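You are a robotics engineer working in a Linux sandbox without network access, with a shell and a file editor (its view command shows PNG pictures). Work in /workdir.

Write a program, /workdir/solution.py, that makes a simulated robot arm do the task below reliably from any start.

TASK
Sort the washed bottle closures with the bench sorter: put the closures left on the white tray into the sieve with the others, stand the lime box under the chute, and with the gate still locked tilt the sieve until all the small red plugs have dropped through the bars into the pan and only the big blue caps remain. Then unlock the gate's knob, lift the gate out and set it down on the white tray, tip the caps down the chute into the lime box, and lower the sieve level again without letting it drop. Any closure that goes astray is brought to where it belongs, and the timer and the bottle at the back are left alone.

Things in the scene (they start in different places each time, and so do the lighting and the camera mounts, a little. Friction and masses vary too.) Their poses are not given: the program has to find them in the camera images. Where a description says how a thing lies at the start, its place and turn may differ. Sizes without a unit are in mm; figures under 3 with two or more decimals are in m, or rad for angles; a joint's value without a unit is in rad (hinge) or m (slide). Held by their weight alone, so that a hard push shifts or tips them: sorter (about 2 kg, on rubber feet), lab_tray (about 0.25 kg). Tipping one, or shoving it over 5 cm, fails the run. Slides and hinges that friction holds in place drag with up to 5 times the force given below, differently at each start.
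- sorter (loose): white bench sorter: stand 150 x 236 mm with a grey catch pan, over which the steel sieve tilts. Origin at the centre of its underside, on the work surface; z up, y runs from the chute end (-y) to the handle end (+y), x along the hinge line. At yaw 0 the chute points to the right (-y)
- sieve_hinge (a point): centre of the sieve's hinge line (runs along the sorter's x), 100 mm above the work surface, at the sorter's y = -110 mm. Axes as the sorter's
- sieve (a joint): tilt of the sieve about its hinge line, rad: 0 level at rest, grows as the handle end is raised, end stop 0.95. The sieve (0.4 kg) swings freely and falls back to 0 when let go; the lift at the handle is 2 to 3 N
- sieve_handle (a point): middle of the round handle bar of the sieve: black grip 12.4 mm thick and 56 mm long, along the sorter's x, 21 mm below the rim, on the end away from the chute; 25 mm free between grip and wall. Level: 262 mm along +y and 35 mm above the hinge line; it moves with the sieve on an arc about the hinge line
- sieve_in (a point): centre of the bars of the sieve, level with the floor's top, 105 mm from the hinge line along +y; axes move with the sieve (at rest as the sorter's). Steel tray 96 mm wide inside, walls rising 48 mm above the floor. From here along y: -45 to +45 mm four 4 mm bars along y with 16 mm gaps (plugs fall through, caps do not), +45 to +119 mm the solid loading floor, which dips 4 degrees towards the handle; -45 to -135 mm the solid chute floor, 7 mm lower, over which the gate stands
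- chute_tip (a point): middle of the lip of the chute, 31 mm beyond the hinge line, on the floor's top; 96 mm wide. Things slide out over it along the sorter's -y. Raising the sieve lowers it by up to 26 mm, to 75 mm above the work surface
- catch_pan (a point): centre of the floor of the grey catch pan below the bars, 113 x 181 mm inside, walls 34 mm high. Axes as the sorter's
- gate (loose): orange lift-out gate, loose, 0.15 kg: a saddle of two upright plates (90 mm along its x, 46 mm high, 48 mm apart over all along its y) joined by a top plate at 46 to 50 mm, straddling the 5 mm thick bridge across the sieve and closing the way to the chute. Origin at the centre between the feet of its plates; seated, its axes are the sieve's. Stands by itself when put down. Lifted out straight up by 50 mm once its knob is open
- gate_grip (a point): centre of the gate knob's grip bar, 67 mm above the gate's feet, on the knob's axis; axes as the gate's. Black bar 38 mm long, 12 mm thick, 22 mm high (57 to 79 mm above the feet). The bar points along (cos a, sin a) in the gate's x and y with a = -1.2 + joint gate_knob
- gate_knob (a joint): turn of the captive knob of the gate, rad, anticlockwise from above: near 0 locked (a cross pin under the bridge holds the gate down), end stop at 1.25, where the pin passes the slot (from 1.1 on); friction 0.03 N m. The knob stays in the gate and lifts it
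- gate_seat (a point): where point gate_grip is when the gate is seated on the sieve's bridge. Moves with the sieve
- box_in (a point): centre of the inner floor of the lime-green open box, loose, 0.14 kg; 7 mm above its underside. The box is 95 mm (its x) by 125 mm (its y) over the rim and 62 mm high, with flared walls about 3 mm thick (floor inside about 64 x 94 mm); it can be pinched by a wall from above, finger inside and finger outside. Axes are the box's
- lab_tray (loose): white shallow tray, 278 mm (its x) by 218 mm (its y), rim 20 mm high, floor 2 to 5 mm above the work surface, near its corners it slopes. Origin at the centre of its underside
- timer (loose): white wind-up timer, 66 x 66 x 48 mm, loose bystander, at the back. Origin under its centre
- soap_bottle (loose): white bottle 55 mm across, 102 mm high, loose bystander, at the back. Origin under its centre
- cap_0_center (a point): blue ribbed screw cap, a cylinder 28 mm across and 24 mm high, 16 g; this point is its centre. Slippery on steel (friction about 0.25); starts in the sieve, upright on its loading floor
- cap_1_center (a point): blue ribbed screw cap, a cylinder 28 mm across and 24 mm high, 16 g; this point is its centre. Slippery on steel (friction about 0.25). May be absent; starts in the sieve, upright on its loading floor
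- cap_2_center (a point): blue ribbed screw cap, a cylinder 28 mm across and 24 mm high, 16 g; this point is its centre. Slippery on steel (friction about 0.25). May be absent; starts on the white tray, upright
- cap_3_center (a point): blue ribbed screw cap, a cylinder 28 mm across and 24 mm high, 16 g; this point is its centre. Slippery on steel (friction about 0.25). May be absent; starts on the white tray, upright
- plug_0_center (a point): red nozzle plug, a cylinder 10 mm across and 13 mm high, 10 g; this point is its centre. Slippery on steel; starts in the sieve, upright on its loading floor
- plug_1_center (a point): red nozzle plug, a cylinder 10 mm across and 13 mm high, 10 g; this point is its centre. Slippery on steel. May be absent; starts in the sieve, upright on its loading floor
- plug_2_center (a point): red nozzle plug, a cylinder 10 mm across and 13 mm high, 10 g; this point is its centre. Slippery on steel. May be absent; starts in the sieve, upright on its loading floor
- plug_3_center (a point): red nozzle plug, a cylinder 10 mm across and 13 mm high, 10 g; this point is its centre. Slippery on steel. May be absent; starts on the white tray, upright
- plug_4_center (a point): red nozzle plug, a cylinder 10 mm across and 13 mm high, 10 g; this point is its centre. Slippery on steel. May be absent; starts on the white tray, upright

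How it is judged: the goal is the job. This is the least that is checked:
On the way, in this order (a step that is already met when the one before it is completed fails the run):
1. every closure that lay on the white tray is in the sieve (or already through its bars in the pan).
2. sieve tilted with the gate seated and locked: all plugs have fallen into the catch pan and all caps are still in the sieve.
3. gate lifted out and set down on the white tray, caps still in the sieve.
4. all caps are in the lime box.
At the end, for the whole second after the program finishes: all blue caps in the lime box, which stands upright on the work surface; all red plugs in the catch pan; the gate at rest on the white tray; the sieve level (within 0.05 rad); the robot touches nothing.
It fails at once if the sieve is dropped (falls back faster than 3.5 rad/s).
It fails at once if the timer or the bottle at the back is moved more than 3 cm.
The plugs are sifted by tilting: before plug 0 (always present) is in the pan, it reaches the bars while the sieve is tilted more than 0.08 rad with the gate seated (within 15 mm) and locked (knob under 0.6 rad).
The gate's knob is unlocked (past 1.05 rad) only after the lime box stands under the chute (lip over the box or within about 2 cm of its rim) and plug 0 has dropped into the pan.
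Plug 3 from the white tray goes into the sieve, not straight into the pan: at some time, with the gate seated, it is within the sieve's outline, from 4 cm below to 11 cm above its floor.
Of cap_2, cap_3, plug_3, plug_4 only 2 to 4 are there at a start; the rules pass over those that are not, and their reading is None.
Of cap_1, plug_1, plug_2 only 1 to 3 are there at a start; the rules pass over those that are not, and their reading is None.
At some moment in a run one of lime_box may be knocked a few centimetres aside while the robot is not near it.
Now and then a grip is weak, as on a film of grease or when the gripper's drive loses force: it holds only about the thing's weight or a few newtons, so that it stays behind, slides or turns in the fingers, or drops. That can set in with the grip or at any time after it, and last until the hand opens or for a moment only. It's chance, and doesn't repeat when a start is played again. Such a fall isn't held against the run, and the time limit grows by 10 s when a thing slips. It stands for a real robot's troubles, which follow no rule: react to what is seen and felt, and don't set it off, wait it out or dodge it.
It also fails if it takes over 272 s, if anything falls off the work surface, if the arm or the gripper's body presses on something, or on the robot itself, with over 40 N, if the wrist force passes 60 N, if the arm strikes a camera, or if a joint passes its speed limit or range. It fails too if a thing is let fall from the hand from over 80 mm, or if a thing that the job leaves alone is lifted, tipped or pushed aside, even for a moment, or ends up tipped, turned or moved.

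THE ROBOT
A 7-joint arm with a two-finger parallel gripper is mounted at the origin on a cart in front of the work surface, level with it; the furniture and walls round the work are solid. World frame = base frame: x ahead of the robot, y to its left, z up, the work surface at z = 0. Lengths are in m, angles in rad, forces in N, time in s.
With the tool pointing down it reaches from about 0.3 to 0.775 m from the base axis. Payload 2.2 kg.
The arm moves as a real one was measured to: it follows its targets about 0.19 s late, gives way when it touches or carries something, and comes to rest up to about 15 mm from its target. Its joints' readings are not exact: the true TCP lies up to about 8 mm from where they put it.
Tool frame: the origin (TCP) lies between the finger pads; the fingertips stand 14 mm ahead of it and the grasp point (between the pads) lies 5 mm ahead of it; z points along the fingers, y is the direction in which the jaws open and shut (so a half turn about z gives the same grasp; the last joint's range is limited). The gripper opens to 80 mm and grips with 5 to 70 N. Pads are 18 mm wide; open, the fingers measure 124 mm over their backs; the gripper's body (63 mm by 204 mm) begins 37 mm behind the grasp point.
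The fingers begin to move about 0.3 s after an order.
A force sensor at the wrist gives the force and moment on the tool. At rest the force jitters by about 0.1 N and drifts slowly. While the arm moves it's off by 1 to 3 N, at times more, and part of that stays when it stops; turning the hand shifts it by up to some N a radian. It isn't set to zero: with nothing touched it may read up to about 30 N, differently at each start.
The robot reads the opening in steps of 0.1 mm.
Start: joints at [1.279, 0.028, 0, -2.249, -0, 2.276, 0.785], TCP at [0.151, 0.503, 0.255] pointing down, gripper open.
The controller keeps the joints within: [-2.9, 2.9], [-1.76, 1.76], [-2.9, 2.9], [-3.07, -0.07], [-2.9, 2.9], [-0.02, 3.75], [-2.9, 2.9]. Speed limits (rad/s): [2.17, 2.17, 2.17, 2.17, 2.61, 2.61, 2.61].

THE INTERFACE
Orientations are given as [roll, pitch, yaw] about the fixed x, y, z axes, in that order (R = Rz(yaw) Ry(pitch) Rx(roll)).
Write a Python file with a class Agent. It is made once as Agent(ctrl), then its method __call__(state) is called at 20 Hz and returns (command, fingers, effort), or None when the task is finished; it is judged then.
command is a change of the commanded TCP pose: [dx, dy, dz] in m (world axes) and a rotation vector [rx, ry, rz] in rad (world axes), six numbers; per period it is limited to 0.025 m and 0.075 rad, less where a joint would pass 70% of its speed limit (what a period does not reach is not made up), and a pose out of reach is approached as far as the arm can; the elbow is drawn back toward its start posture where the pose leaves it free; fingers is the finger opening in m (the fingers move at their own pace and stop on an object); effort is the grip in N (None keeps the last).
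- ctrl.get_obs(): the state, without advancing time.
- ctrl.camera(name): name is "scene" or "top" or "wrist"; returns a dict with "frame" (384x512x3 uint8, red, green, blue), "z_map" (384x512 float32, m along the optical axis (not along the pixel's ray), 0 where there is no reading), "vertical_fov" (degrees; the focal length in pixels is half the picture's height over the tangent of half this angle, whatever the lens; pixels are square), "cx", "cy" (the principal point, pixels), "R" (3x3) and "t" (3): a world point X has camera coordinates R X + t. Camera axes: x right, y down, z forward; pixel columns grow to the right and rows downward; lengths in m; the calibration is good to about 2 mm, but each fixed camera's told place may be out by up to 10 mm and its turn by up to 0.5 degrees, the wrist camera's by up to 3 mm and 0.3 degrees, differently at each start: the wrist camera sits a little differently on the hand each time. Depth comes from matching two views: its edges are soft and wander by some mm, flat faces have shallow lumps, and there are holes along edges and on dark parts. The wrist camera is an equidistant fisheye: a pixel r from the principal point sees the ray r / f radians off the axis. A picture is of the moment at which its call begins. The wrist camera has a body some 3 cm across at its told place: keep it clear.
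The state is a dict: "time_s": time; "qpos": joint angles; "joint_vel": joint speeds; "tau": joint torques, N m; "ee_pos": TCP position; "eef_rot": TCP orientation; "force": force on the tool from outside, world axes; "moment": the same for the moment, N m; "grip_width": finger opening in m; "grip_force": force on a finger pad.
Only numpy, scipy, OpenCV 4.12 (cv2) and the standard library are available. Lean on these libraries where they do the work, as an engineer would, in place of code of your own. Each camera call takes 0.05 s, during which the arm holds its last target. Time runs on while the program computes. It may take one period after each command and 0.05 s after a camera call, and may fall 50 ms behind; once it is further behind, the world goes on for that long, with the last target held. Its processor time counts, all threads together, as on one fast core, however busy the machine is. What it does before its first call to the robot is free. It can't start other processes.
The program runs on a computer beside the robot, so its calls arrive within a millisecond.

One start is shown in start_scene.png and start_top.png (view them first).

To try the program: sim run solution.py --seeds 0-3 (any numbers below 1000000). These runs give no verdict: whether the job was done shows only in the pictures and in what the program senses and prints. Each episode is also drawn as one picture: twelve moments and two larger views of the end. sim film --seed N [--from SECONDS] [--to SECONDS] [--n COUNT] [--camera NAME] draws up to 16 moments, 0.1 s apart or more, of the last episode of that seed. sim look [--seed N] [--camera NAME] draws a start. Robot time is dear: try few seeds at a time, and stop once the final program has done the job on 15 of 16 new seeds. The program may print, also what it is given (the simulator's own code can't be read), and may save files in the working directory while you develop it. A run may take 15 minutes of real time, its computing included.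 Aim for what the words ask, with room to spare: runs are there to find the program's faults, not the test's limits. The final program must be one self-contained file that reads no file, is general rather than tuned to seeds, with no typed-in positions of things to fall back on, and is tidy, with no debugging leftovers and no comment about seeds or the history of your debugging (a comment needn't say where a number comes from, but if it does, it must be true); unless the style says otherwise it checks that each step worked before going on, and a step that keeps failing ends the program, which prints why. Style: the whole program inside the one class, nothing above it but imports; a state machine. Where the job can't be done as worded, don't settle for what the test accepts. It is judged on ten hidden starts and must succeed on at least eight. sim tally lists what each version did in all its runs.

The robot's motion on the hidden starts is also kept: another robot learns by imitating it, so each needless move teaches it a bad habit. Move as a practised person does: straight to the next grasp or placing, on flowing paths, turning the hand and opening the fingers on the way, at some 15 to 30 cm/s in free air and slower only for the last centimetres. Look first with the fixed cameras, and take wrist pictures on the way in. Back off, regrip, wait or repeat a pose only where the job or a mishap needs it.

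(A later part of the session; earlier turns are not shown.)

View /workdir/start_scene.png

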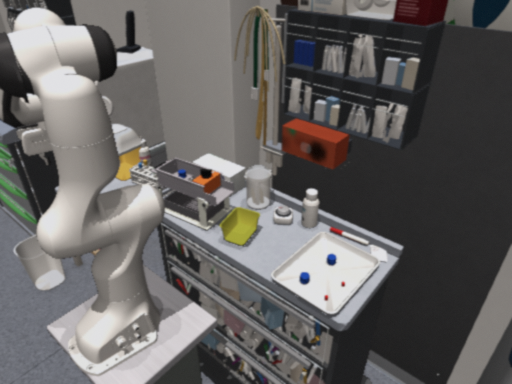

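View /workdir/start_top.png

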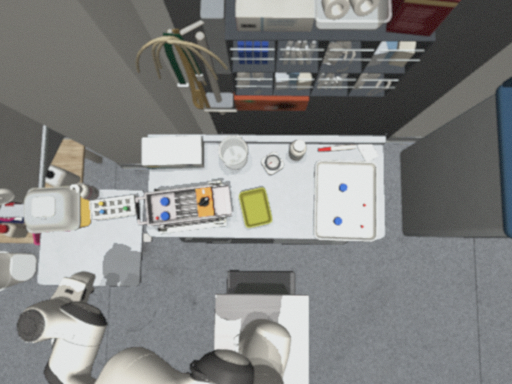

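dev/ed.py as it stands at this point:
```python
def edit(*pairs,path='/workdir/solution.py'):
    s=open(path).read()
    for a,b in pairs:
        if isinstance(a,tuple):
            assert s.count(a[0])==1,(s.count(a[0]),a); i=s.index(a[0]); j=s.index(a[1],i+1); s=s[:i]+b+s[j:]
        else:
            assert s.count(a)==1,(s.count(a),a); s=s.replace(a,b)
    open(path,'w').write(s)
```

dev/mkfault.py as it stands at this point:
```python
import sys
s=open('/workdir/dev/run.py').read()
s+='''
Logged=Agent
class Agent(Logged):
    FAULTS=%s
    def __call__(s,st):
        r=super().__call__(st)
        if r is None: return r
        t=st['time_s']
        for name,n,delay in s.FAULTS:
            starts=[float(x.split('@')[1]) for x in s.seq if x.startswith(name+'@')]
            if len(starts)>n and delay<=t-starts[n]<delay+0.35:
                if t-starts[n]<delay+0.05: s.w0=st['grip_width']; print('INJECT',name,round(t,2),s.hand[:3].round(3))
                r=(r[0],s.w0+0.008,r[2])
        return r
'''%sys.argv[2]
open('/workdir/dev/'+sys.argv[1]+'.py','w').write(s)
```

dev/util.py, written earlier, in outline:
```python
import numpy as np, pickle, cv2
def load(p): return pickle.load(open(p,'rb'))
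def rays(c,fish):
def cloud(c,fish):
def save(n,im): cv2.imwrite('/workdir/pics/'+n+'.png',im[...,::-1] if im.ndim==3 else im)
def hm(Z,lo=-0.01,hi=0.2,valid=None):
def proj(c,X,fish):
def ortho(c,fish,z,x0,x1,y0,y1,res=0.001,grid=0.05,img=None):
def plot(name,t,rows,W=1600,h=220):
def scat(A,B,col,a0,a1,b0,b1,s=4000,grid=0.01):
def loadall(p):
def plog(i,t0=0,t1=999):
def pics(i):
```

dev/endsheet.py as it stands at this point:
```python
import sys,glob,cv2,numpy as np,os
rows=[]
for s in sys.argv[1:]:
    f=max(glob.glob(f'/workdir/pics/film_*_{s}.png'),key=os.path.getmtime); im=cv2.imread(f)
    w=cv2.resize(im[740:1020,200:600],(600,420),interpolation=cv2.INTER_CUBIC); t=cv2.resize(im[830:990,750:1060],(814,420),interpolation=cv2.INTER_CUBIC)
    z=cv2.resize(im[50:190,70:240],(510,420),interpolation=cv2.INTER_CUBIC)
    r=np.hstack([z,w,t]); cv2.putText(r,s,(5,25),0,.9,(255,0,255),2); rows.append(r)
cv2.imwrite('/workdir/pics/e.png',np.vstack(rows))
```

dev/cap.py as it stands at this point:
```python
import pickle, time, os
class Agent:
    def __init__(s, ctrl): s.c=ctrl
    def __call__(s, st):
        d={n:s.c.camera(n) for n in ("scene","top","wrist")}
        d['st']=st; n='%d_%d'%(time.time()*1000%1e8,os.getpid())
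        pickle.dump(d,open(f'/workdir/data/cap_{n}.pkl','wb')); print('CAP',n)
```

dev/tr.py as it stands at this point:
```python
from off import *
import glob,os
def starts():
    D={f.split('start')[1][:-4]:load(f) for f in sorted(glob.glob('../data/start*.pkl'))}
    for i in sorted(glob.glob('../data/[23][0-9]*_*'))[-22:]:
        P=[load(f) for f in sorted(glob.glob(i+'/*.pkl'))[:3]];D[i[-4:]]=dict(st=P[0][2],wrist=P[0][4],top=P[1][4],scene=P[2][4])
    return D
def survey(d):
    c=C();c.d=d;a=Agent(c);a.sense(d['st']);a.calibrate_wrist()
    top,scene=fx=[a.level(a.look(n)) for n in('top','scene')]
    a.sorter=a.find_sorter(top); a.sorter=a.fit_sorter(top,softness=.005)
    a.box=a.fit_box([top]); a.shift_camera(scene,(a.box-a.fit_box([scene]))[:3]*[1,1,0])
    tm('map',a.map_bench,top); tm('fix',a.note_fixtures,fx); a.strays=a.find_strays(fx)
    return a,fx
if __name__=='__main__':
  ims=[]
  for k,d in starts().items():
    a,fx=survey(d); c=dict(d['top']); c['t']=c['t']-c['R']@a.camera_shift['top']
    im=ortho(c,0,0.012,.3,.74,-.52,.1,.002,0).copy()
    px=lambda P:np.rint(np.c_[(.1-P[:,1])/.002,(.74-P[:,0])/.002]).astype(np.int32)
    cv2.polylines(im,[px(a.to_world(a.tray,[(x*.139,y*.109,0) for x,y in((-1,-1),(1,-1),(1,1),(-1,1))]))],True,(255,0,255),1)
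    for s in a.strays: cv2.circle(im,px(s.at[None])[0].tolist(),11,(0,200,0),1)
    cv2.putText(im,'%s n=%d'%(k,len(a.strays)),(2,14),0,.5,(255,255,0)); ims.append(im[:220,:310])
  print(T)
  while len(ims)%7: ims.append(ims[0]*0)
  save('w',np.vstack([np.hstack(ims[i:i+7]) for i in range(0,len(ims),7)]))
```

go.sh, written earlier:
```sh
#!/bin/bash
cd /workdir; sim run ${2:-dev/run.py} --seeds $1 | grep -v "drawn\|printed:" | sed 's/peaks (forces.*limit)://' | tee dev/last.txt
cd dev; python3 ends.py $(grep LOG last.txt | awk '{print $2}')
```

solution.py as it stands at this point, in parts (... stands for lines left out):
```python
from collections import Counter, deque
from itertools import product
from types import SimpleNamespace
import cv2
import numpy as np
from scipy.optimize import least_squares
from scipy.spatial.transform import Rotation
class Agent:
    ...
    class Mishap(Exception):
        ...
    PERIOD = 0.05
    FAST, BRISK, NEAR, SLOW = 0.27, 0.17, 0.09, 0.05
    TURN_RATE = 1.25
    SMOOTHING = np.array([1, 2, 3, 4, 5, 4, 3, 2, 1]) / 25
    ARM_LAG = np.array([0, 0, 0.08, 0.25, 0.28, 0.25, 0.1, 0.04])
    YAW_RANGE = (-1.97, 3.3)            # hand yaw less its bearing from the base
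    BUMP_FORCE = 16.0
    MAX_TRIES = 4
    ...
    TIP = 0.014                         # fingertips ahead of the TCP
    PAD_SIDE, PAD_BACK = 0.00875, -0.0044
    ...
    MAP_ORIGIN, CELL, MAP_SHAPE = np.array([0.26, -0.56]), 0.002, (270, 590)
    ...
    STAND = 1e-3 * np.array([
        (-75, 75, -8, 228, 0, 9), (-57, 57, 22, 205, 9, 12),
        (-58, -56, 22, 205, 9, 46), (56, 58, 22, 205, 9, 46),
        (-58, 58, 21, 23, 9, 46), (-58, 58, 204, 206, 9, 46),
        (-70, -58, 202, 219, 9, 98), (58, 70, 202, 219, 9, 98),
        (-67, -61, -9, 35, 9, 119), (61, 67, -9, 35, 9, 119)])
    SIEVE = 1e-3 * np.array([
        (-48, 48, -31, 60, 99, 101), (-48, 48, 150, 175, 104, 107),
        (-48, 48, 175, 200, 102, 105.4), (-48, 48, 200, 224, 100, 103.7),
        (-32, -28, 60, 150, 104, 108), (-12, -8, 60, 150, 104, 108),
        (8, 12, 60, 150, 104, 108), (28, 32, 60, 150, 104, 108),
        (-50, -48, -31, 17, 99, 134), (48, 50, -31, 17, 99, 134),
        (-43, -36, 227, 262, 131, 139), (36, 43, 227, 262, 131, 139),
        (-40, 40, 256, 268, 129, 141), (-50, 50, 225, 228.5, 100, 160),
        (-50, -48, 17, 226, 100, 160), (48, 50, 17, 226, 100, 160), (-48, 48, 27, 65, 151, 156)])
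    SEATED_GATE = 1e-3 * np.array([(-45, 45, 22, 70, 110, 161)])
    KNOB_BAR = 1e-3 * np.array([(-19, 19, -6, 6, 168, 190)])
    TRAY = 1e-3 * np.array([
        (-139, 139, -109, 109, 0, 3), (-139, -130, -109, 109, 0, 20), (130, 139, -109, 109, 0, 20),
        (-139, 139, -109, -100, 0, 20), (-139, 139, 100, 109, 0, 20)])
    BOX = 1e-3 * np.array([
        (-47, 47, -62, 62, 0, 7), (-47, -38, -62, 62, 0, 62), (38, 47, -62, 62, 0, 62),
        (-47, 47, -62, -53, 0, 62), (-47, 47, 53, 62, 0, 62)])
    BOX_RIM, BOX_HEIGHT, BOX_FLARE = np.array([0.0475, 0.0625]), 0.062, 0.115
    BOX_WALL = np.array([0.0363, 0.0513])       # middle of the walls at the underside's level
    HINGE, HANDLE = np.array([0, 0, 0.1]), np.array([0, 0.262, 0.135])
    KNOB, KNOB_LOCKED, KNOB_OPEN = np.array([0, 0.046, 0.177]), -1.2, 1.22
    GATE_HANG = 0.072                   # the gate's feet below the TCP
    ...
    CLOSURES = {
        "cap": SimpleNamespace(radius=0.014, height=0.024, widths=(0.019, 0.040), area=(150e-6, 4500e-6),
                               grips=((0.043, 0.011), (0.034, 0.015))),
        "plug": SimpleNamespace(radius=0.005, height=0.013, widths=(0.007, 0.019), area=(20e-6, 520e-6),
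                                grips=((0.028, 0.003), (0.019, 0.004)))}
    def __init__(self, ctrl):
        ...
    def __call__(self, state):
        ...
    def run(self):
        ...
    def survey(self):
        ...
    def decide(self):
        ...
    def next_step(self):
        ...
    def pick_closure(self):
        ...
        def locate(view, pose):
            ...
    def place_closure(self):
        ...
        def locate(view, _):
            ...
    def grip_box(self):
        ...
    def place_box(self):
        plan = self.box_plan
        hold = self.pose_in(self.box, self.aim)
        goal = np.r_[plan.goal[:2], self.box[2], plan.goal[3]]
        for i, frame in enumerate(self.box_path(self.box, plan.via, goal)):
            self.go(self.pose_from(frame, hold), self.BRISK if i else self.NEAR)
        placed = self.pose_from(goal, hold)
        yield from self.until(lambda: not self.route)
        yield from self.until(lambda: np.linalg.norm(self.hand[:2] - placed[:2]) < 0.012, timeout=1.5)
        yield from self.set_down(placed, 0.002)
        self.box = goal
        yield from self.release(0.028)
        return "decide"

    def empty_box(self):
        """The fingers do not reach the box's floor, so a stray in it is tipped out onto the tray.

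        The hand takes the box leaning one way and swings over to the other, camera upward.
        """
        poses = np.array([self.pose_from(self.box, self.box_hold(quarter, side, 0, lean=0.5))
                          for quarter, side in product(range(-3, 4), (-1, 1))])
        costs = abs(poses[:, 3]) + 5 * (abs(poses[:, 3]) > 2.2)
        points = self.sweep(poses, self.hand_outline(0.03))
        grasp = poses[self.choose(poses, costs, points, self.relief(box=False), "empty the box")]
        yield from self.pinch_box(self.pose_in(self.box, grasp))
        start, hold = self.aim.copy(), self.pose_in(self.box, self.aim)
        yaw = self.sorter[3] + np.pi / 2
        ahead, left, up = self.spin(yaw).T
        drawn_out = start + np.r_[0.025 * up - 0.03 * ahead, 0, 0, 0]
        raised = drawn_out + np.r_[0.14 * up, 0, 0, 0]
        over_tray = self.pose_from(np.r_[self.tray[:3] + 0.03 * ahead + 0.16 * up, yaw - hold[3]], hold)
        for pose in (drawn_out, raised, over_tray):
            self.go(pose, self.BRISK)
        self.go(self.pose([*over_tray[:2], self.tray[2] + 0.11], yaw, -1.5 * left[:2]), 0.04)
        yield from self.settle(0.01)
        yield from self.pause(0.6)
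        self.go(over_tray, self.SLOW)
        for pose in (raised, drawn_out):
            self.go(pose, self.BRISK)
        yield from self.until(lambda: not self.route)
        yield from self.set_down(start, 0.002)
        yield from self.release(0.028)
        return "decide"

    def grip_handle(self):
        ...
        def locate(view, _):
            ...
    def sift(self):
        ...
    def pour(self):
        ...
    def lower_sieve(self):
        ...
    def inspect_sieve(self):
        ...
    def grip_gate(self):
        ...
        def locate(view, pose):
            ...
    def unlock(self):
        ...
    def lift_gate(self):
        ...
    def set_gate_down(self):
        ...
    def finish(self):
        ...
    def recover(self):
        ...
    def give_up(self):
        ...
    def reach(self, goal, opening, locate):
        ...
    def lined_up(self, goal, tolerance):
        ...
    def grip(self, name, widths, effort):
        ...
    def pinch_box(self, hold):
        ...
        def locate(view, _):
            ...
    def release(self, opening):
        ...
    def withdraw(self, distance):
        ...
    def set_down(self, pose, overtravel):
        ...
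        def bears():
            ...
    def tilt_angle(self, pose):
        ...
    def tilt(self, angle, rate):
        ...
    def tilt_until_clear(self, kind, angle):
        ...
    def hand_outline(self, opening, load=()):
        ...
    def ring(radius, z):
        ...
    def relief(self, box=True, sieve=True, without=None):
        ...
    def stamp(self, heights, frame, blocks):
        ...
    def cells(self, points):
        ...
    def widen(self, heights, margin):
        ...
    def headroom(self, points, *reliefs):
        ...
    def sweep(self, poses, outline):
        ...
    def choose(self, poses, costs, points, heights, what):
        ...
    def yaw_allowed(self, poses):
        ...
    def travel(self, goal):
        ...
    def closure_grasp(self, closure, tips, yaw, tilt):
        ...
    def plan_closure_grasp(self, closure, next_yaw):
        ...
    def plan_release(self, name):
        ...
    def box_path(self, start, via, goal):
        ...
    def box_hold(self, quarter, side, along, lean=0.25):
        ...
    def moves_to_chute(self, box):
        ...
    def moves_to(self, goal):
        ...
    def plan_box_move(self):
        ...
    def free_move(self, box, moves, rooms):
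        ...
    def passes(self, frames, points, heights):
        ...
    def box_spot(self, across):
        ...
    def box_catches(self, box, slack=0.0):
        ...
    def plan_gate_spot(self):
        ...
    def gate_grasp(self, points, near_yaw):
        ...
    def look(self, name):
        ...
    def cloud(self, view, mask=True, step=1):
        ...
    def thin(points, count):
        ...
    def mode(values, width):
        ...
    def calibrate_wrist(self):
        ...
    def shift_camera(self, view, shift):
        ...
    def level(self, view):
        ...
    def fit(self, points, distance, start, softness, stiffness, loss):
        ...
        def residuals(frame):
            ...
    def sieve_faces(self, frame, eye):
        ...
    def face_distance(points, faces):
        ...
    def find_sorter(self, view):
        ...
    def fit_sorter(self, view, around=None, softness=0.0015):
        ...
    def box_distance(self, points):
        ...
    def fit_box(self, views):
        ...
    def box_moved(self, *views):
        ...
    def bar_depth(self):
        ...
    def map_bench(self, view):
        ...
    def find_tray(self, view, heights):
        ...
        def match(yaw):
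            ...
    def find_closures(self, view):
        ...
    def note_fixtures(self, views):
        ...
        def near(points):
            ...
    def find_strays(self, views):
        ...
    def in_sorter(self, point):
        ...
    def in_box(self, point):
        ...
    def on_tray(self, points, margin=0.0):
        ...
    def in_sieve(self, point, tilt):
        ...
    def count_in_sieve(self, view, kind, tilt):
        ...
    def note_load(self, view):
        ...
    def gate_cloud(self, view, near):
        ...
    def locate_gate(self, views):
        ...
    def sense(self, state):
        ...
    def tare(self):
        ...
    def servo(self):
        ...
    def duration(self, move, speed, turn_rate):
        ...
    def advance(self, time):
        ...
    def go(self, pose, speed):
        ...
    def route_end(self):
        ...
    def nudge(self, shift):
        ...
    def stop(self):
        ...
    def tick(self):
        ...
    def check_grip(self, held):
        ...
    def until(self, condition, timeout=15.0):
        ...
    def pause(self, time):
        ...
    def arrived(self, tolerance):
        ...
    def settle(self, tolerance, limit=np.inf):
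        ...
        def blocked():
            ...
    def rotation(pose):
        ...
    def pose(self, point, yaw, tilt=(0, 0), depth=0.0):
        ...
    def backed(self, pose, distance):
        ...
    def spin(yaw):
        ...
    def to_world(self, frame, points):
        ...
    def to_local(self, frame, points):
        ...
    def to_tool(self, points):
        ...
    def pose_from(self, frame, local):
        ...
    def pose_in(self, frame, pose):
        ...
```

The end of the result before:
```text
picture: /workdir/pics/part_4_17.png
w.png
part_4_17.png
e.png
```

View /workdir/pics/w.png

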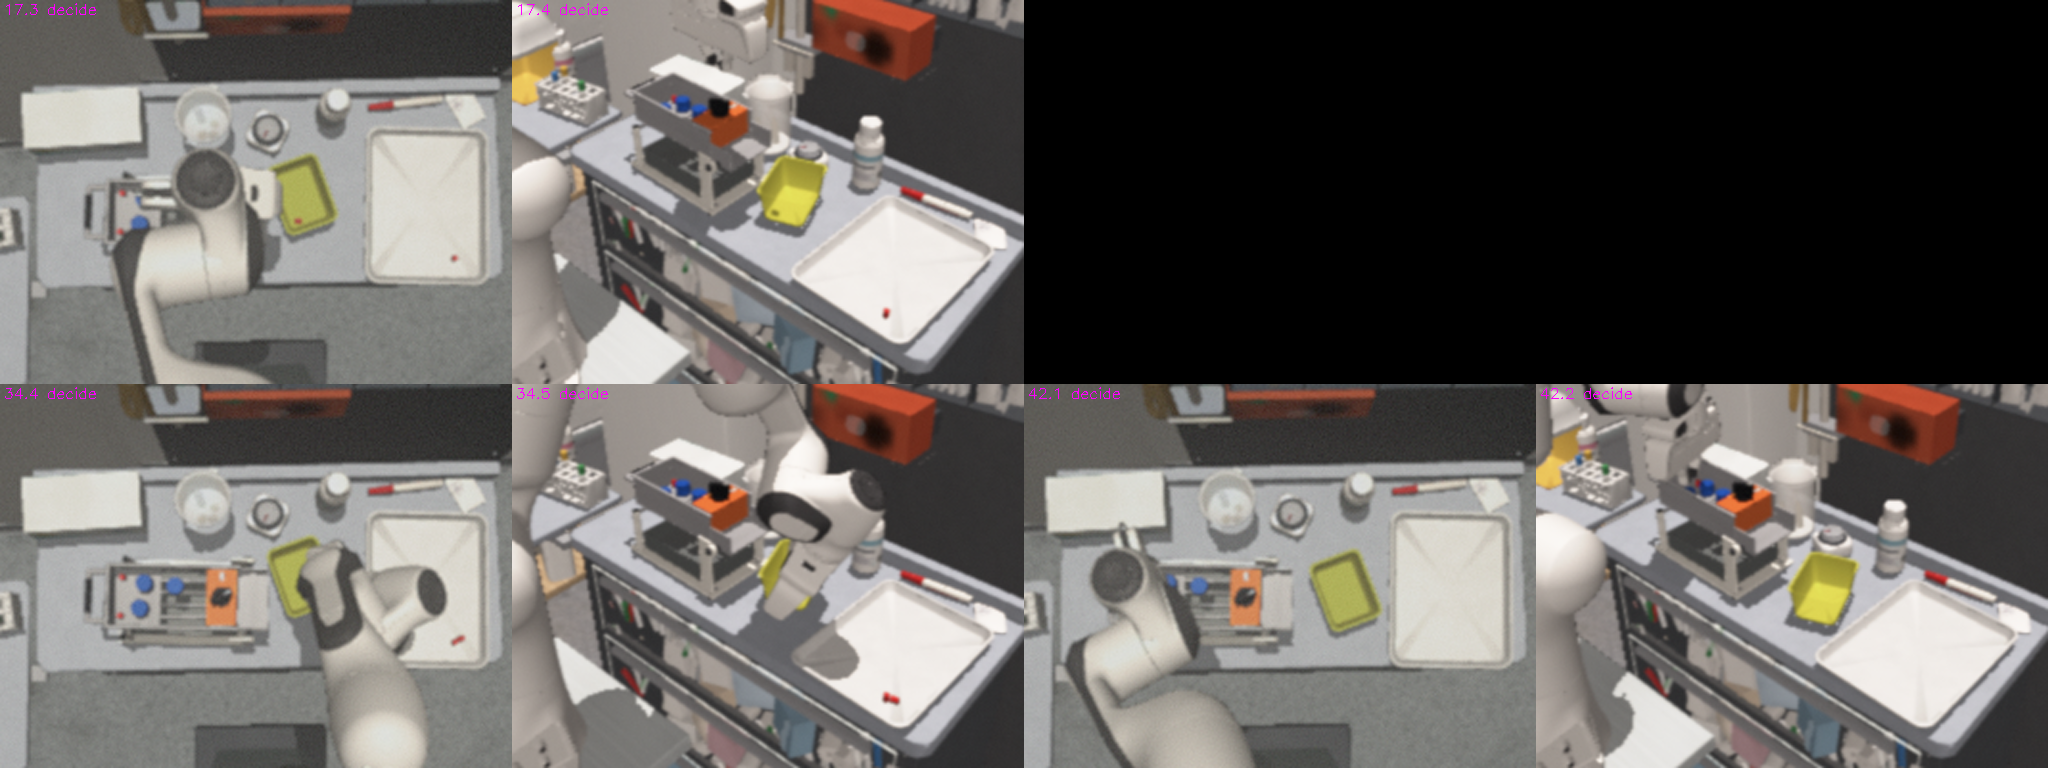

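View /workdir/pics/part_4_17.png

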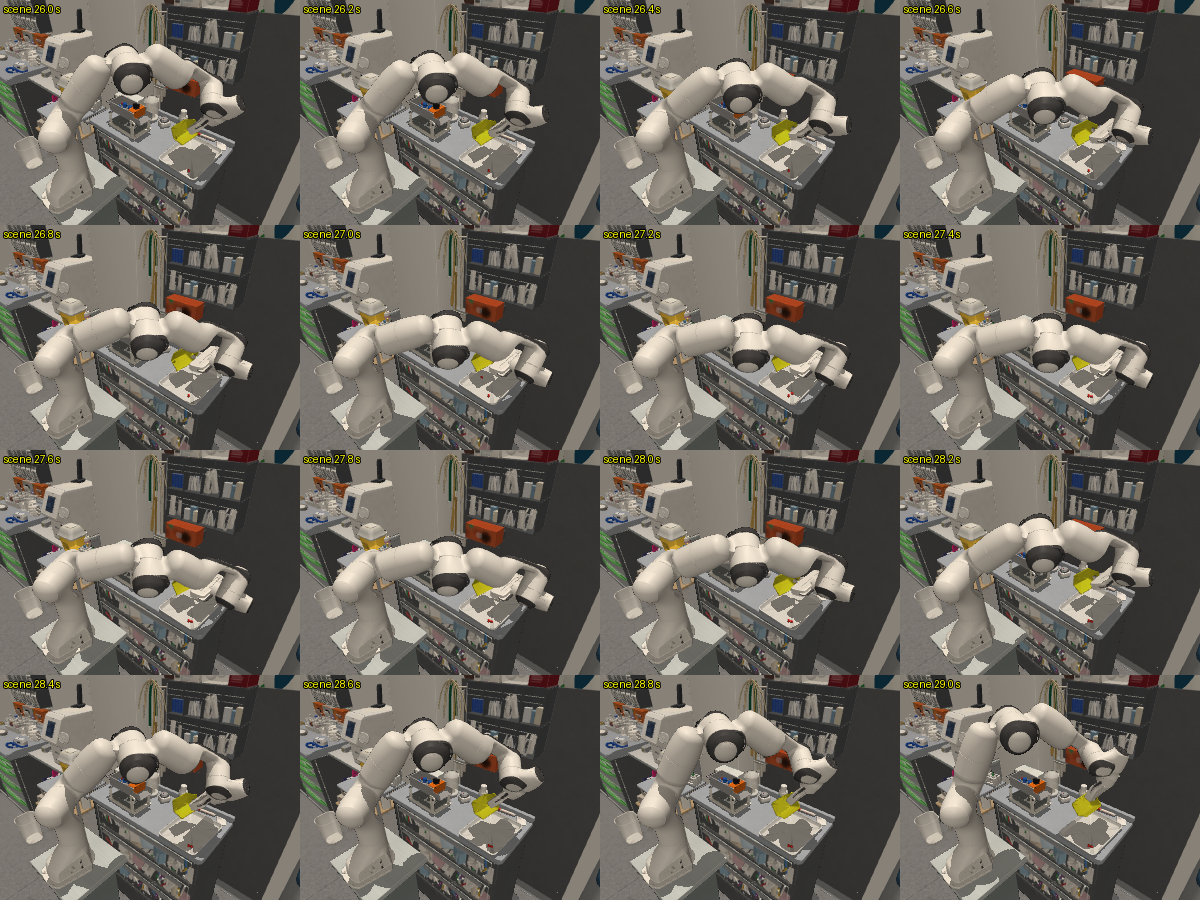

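```bash
cd /workdir/dev; python3 - <<'E'
from ed import edit
edit(
(("        for pose in (drawn_out, raised, over_tray):","        yield from self.until(lambda: not self.route)\n        yield from self.set_down(start"),
'''        poised = self.pose([*over_tray[:2], self.tray[2] + 0.125], yaw)
        tipped = self.pose([*over_tray[:2], self.tray[2] + 0.11], yaw, -1.5 * left[:2])
        path = [drawn_out, raised, over_tray, poised]
        for pose in path:
            self.go(pose, self.BRISK)
        self.go(tipped, 0.008)
        yield from self.settle(0.01)
        yield from self.pause(0.6)
        for pose in reversed(path):
            self.go(pose, self.BRISK)
'''))
E
python3 mkfault.py f2 "[('place_closure',0,1.15)]"; ./go.sh 16 dev/f2.py
```

View /workdir/pics/e.png

```text
seed 16: ran (97.52 s, 0.07 s of it while the program computed)
   {'wrist_N': 6.24, 'joint_speed': 0.5}
    LOG 32386_4023
    INJECT place_closure 7.27 [ 0.426 -0.167  0.129]
    8.2 s, place_closure: the cap slipped out of the fingers
    37.2 s, place_closure: the grip on the plug is weak
    37.6 s, recover: the plug slipped out of the fingers
    41.8 s, place_closure: the grip on the plug is weak
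    42.1 s, recover: the plug slipped out of the fingers
    Done: the sieve is empty and level, the gate is on the tray, and no closure is seen astray.
    survey@0.0 pick_closure@2.7 place_closure@6.1 recover@8.2 empty_box@9.8 pick_closure@25.2 place_closure@28.6 pick_closure@32.9 place_closure@36.9 recover@37.2 recover@37.6 pick_closure@39.3 place_closure@41.5 recover@41.8 recover@42.1 pick_closure@43.8 place_closure@45.9 pick_closure@50.3 place_closure@54.8 grip_box@59.4 place_box@63.1 grip_handle@66.6 sift@70.5 lower_sieve@73.3 inspect_sieve@75.6 grip_gate@76.8 unlock@79.1 lift_gate@80.7 set_gate_down@81.7 grip_handle@85.1 pour@89.5 lower_sieve@92.1 inspect_sieve@94.4 finish@95.3
1 run
```

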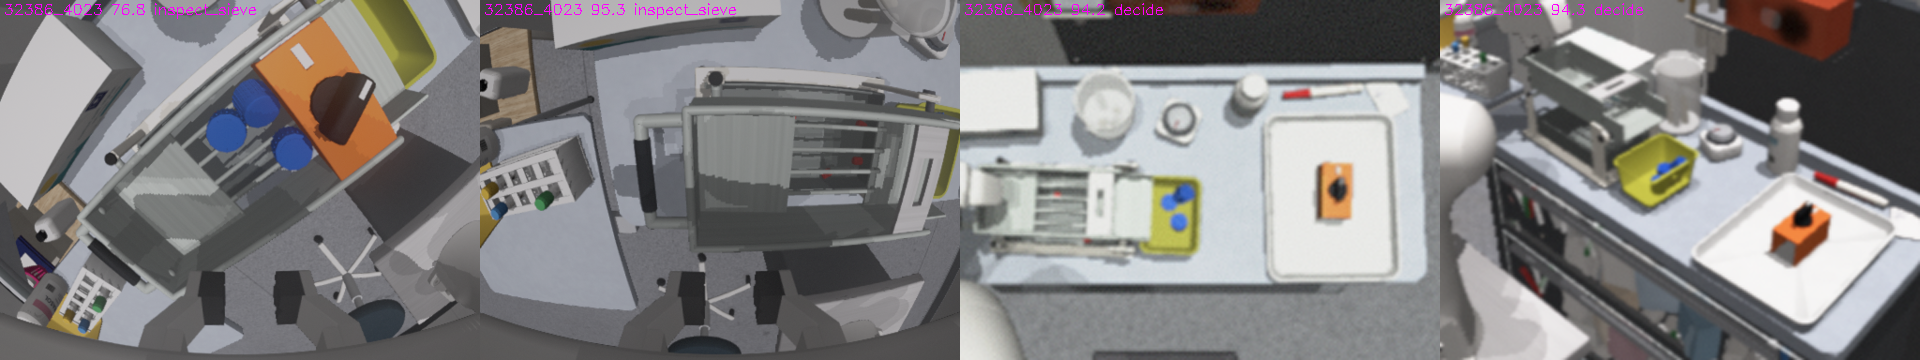

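```bash
cd /workdir/dev; python3 - <<'E'
from util import *
np.set_printoptions(precision=1,suppress=True,linewidth=220)
for i,t0,t1 in(('32386_4023',36.5,37.7),('32386_4023',41.1,42.2),('32386_4023',45.5,46.7),('29091_2690',36.7,38.2),('32112_3921',45.6,47),('31469_3721',49.6,51)):
    L=[l for l in loadall(f'/workdir/data/log_{i}.pkl') if t0<l['st']['time_s']<t1]
    print(i,t0);[print('  ',np.array([f(l) for l in L])) for f in(lambda l:l['st']['grip_force'],lambda l:l['st']['grip_width']*1e3,lambda l:l['hand'][2]*1e3)]
E
```

```text
32386_4023 36.5
   [ 0.   0.   0.   0.   0.   0.  20.  20.  20.  15.   2.6  0.5  0.3  0.3  0.3  0.3  0.3  0.3  0.3  0.3  0.   0.   0.   0. ]
   [28.  28.  25.8 21.8 17.1 12.3  9.1  9.1  9.1  9.1  9.7  9.9 10.  10.  10.  10.  10.   9.9  9.9  9.7  4.8  1.6  0.6  0.4]
   [20.3 20.4 20.4 20.4 20.4 20.4 20.4 20.4 20.4 20.4 20.4 20.3 20.4 20.5 20.7 21.  21.9 23.7 26.5 30.1 34.1 38.3 42.  45. ]
32386_4023 41.1
   [ 0.   0.   0.   0.   0.1 20.  20.  20.  15.   2.6  1.   0.9  0.9  0.9  0.9  0.9  0.9  0.9  0.8  0.   0.   0. ]
   [28.  25.8 21.8 17.1 12.3  9.1  9.1  9.1  9.1  9.7  9.9  9.9  9.9  9.9  9.9  9.9  9.9  9.9  9.4  3.5  1.2  0.4]
   [20.5 20.6 20.6 20.6 20.6 20.6 20.6 20.6 20.6 20.6 20.6 20.7 20.9 21.1 21.4 22.3 24.1 26.9 30.6 34.9 39.3 43.2]
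32386_4023 45.5
   [ 0.  0.  0.  0.  0. 20. 20. 20. 20. 20. 20. 20. 20. 20. 20. 20. 20. 20. 20. 20. 20. 20. 20. 20.]
   [28.  25.8 21.8 17.1 12.3  9.1  9.   9.   9.   9.   9.   9.   9.   9.   9.   9.   9.   9.   9.   9.   9.   9.   9.   9. ]
   [20.6 20.6 20.6 20.6 20.6 20.6 20.6 20.6 20.6 20.6 20.7 20.8 21.  21.2 21.5 22.4 24.2 27.1 31.1 36.1 42.1 48.9 56.1 63.5]
29091_2690 36.7
   [ 0.   0.   0.   0.   0.   0.  20.  20.  20.  11.2  3.6  3.1  3.   3.   3.   3.   3.   3.   3.   3.   3.   3.   3.   3.   3.   3.   3.   3.   3. ]
   [28.  28.  25.8 21.8 17.1 12.3  9.1  9.1  9.1  9.3  9.7  9.7  9.7  9.7  9.7  9.7  9.7  9.7  9.7  9.7  9.7  9.7  9.7  9.7  9.7  9.7  9.7  9.7  9.7]
   [20.4 20.4 20.4 20.4 20.4 20.4 20.4 20.4 20.4 20.4 20.4 20.4 20.4 20.5 20.7 21.  21.9 23.7 26.5 30.  34.1 38.2 41.9 44.8 46.6 47.2 46.6 45.6 44.4]
32112_3921 45.6
   [ 0.   0.   0.   0.   0.   0.   0.  49.9 49.7 49.6 15.8  6.   5.3  5.2  5.2  5.2  5.2  5.2  5.2  5.2  5.2  5.2  5.2  5.2  5.2  5.2  5.2]
   [30.  30.  27.8 23.8 19.1 14.4  9.3  5.1  4.9  4.9  5.2  5.4  5.2  5.2  5.2  5.2  5.2  5.2  5.2  5.2  5.2  5.2  5.2  5.2  5.2  5.2  5.2]
   [53.4 53.4 53.5 53.5 53.5 53.5 53.5 53.6 53.8 53.9 54.  54.  54.1 54.1 54.1 54.2 54.3 54.9 55.9 57.5 59.5 61.5 63.4 64.9 65.9 66.4 66.4]
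31469_3721 49.6
   [ 0.   0.   0.   0.   0.  49.  49.  48.9  9.   4.4  4.   4.   4.   4.   4.   4.   4.   4.   4.  50.1 50.  50.  50.  50.  50.  50.1 50.1]
   [27.8 23.8 19.1 14.4  9.3  5.1  4.9  4.9  5.1  5.2  5.1  5.1  5.1  5.1  5.1  5.1  5.1  5.1  5.1  4.8  4.8  4.8  4.8  4.8  4.8  4.8  4.8]
   [53.1 53.  53.  52.9 52.8 52.8 53.1 53.2 53.3 53.3 53.2 53.2 53.2 53.2 53.3 53.9 55.1 56.8 58.8 60.6 62.  62.5 62.3 61.5 60.7 60.1 59.9]
```

```bash
cd /workdir; md5sum solution.py; sim run solution.py --seeds 300-303 | grep -v "drawn\|printed" | sed 's/peaks (forces.*limit)://' | tee -a dev/final.txt; python3 dev/endsheet.py 300 301 302 303
```

View /workdir/pics/e.png

```text
11333e1dac9a029338a37a485e1502a1  solution.py
seed 300: ran (78.02 s, 0.12 s of it while the program computed)
   {'wrist_N': 6.52, 'joint_speed': 0.48}
    Done: the sieve is empty and level, the gate is on the tray, and no closure is seen astray.
seed 301: ran (77.32 s, 0.07 s of it while the program computed)
   {'wrist_N': 9.28, 'joint_speed': 0.51}
    9.5 s, place_closure: the hand does not get there
    Done: the sieve is empty and level, the gate is on the tray, and no closure is seen astray.
seed 302: stopped at 3.30 s: the arm or the gripper's body pressed on something with over 40 N (arm wrist2 on organiser_2_c1) (3.3 s, 0.05 s of it while the program computed)
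   {'wrist_N': 9.07, 'joint_speed': 0.64}
seed 303: ran (78.32 s, 0.07 s of it while the program computed)
   {'wrist_N': 8.03, 'joint_speed': 0.53}
    6.4 s, place_closure: the grip on the cap is weak
    6.7 s, recover: the cap slipped out of the fingers
    10.9 s, place_closure: the grip on the cap is weak
    11.2 s, recover: the cap slipped out of the fingers
    60.4 s: the box is not under the chute and is fetched again
    Done: the sieve is empty and level, the gate is on the tray, and no closure is seen astray.
4 run
```

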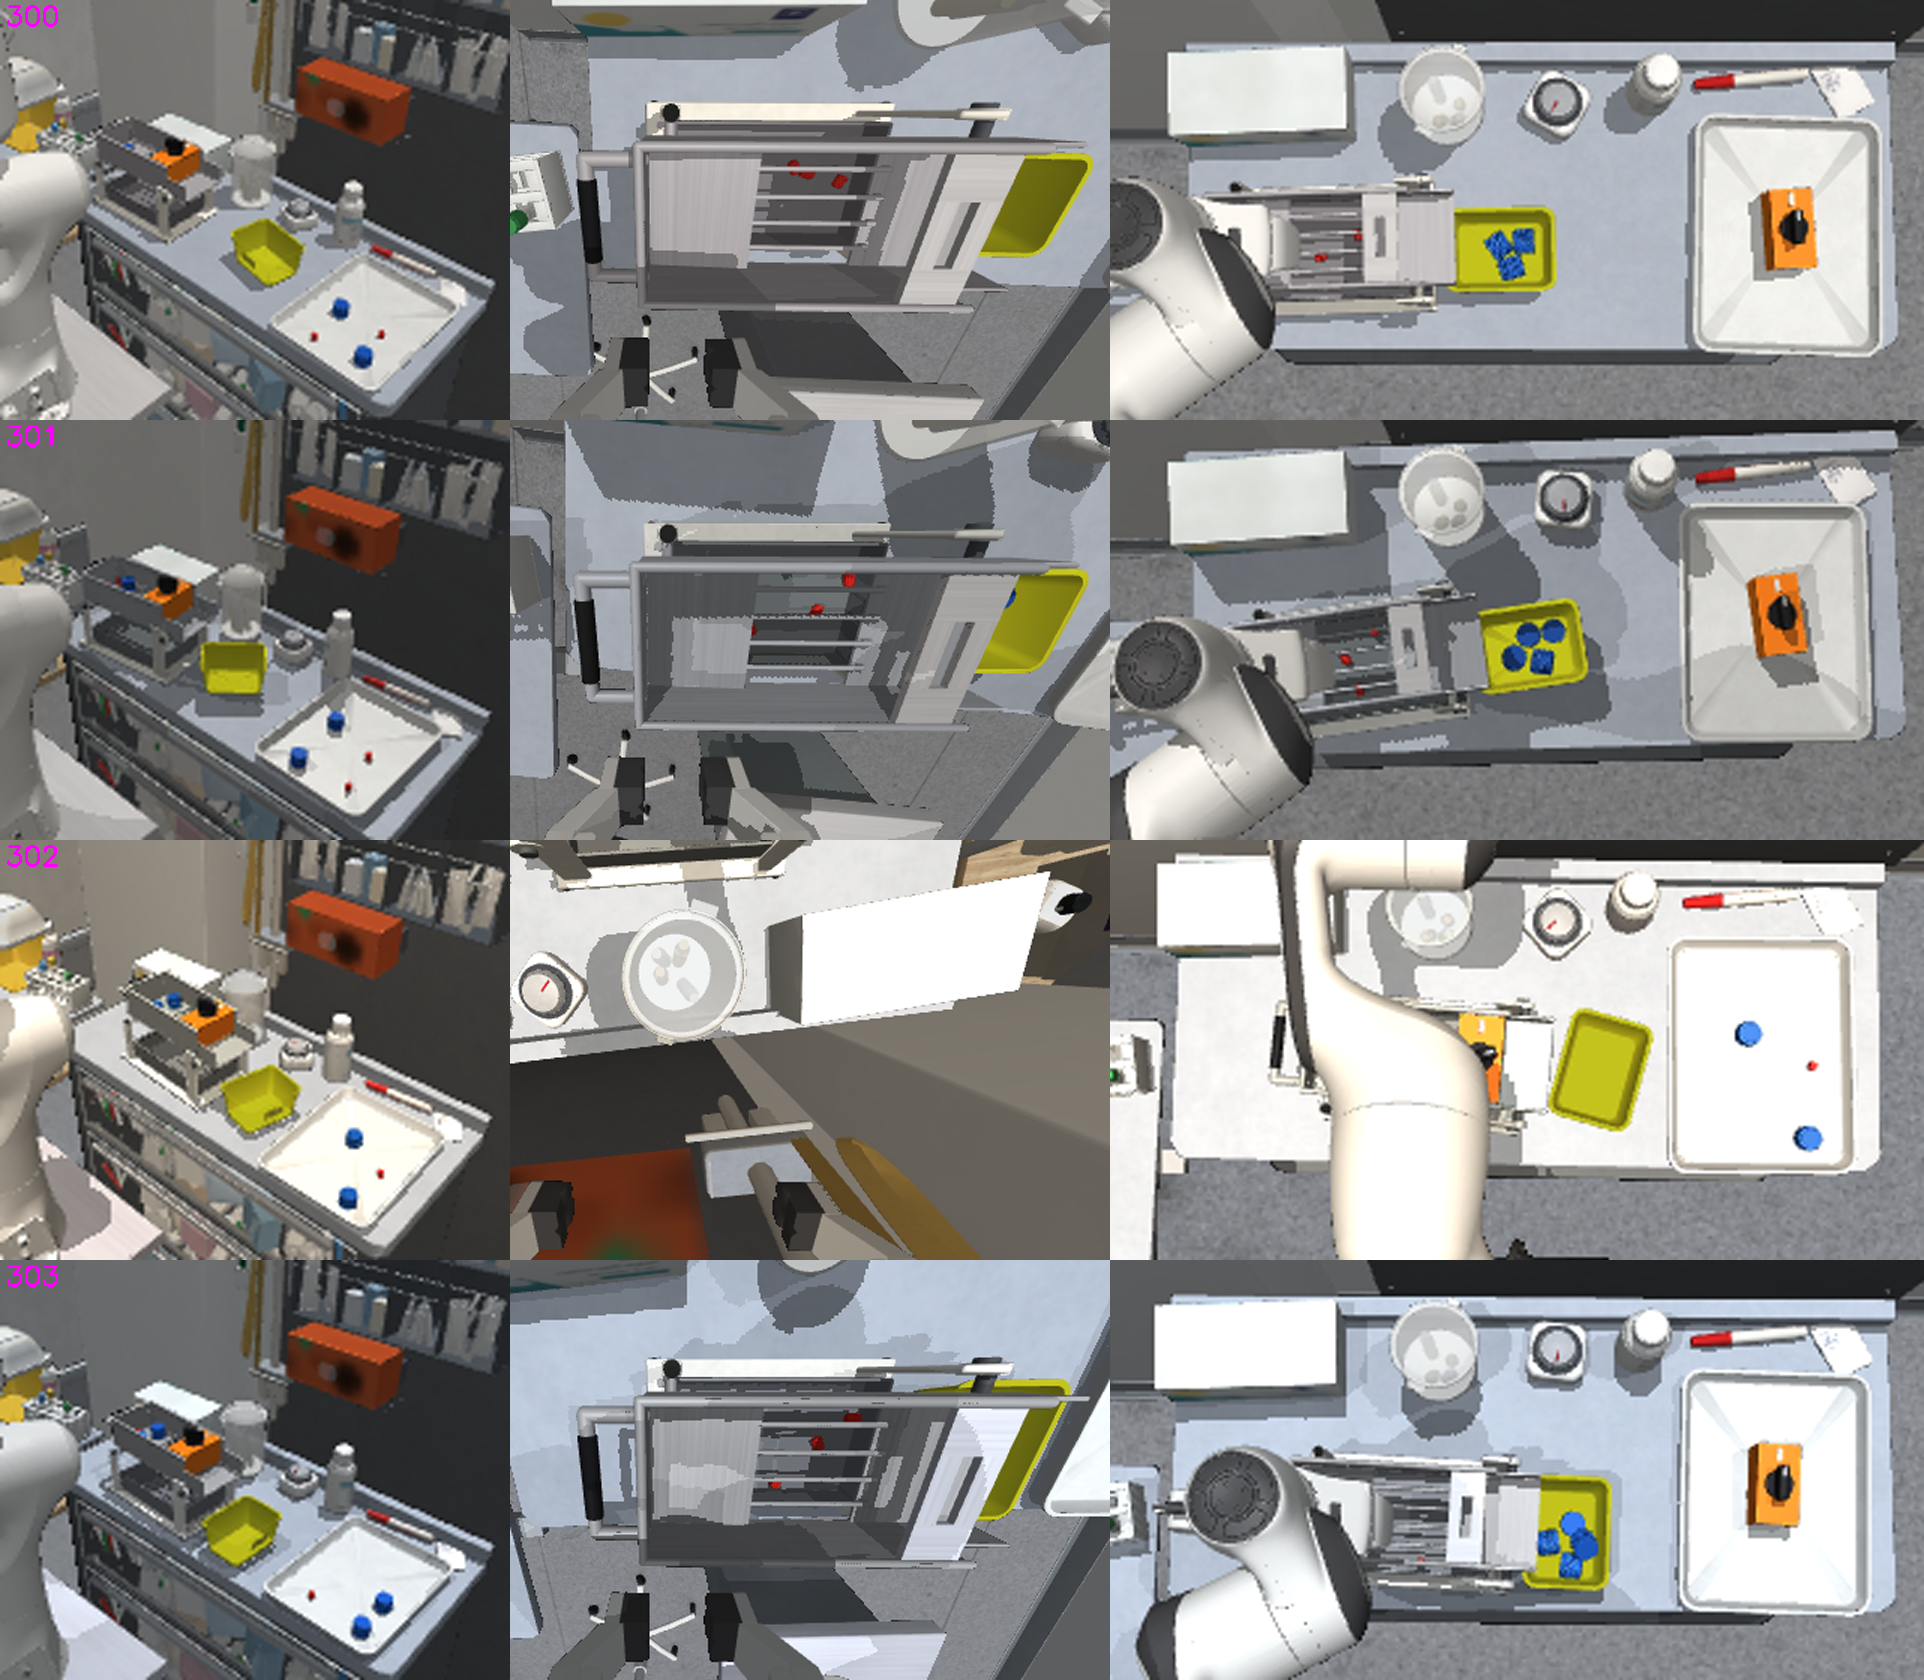

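```bash
cd /workdir; sim run dev/cap.py --seeds 301,302,43-99 | awk '/^seed.*ran/{s=$2; sub(":","",s)} /CAP/{print s,$2}' | while read s n; do mv data/cap_$n.pkl data/start$s.pkl; done; ls data/start* | wc -l
cd dev; cat > col.py <<'E'
from tr import *
rows=[];ims=[]
for k,d in starts().items():
    c=C();c.d=d;a=Agent(c);a.sense(d['st']); r=[k]
    for n in('top','scene'):
        v=a.level(a.look(n)); P=v.xyz; hsv=cv2.cvtColor(d[n]['frame'],cv2.COLOR_RGB2HSV)
        on=v.valid&(P[...,0]>.34)&(P[...,0]<.6)&(abs(P[...,1])<.3)&(hsv[...,1]>90)&(hsv[...,0]<50)&(hsv[...,0]>4)
        g=hsv[on&(P[...,2]>.13)&(P[...,2]<.19)]; b=hsv[on&(P[...,2]<.07)&(P[...,1]<0.05)&(P[...,1]>-.17)]
        r+=[np.percentile(g[:,0],(5,50,95)),np.median(g[:,1:],0),np.percentile(b[:,0],(5,50,95)),np.median(b[:,1:],0)]
    rows.append((r[1][1],r,d))
rows.sort(key=lambda x:x[0])
for _,r,d in rows[:3]+rows[-10:]: print(*r)
print('box hue min',sorted(min(r[3][0],r[7][0]) for _,r,_ in rows)[:8],'max',max(max(r[3][2],r[7][2]) for _,r,_ in rows))
rows.sort(key=lambda x:x[1][2][1]*1000+x[0])
save('w',np.vstack([np.hstack([cv2.resize(d['top']['frame'][130:260,170:390],None,fx=2.2,fy=2.2) for _,r,d in rr]) for rr in(rows[:4],rows[-8:-4],rows[-4:])]))
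E
OPENBLAS_NUM_THREADS=1 python3 col.py
```

View /workdir/pics/w.png

```text
91
203 [ 8. 10. 11.] [168. 223.] [29. 29. 30.] [141. 186.] [ 8.  9. 10.] [197. 128.] [28. 29. 29.] [164. 176.]
23 [ 9. 10. 11.] [168. 207.] [28. 29. 30.] [141. 183.] [ 8.  9. 10.] [175. 131.] [28. 29. 29.] [154. 147.]
25 [ 9. 10. 12.] [150. 217.] [29. 30. 31.] [126. 209.] [ 7.  9. 10.] [199.  109.5] [28. 29. 29.] [166. 123.]
1797 [13. 18. 19.] [139. 228.] [29. 30. 30.] [141. 185.] [ 9. 10. 14.] [192. 134.] [29. 29. 30.] [163. 153.]
2445 [15. 18. 19.] [122. 227.] [29. 30. 31.] [116. 191.] [ 8.  9. 12.] [194. 132.] [29. 29. 30.] [164. 166.]
24 [15. 19. 20.] [133. 220.] [29. 29. 30.] [121. 179.] [ 9. 12. 16.] [183.  169.5] [29. 30. 30.] [163. 148.]
32 [16. 19. 19.] [146. 218.] [29. 30. 31.] [141. 172.] [10. 12. 16.] [185. 168.] [29. 30. 31.] [163. 171.]
64 [14. 19. 20.] [140.5 229. ] [29. 30. 30.] [140. 189.] [ 9. 10. 13.] [190. 142.] [29. 30. 30.] [163. 167.]
98 [16. 19. 20.] [125. 226.] [29. 30. 31.] [120. 189.] [ 8. 10. 12.] [155. 142.] [29. 30. 30.] [141. 158.]
3721 [15. 19. 20.] [133. 220.] [29. 29. 30.] [121. 179.] [ 9. 12. 16.] [184. 163.] [29. 30. 30.] [163. 148.]
22 [15. 20. 21.] [138. 229.] [29. 29. 30.] [141. 187.] [ 8. 11. 14.] [160. 171.] [29. 29. 30.] [138. 165.]
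82 [15.25 20.   21.  ] [135. 229.] [29. 30. 31.] [140. 188.] [ 9. 11. 13.] [190.  144.5] [29. 30. 30.] [165. 137.]
302 [19. 23. 24.] [131.5 225. ] [28. 30. 31.] [140. 184.] [ 9. 12. 15.] [186.5 174. ] [28. 29. 31.] [163. 165.]
box hue min [np.float64(27.0), np.float64(27.0), np.float64(27.0), np.float64(28.0), np.float64(28.0), np.float64(28.0), np.float64(28.0), np.float64(28.0)] max 32.0
```

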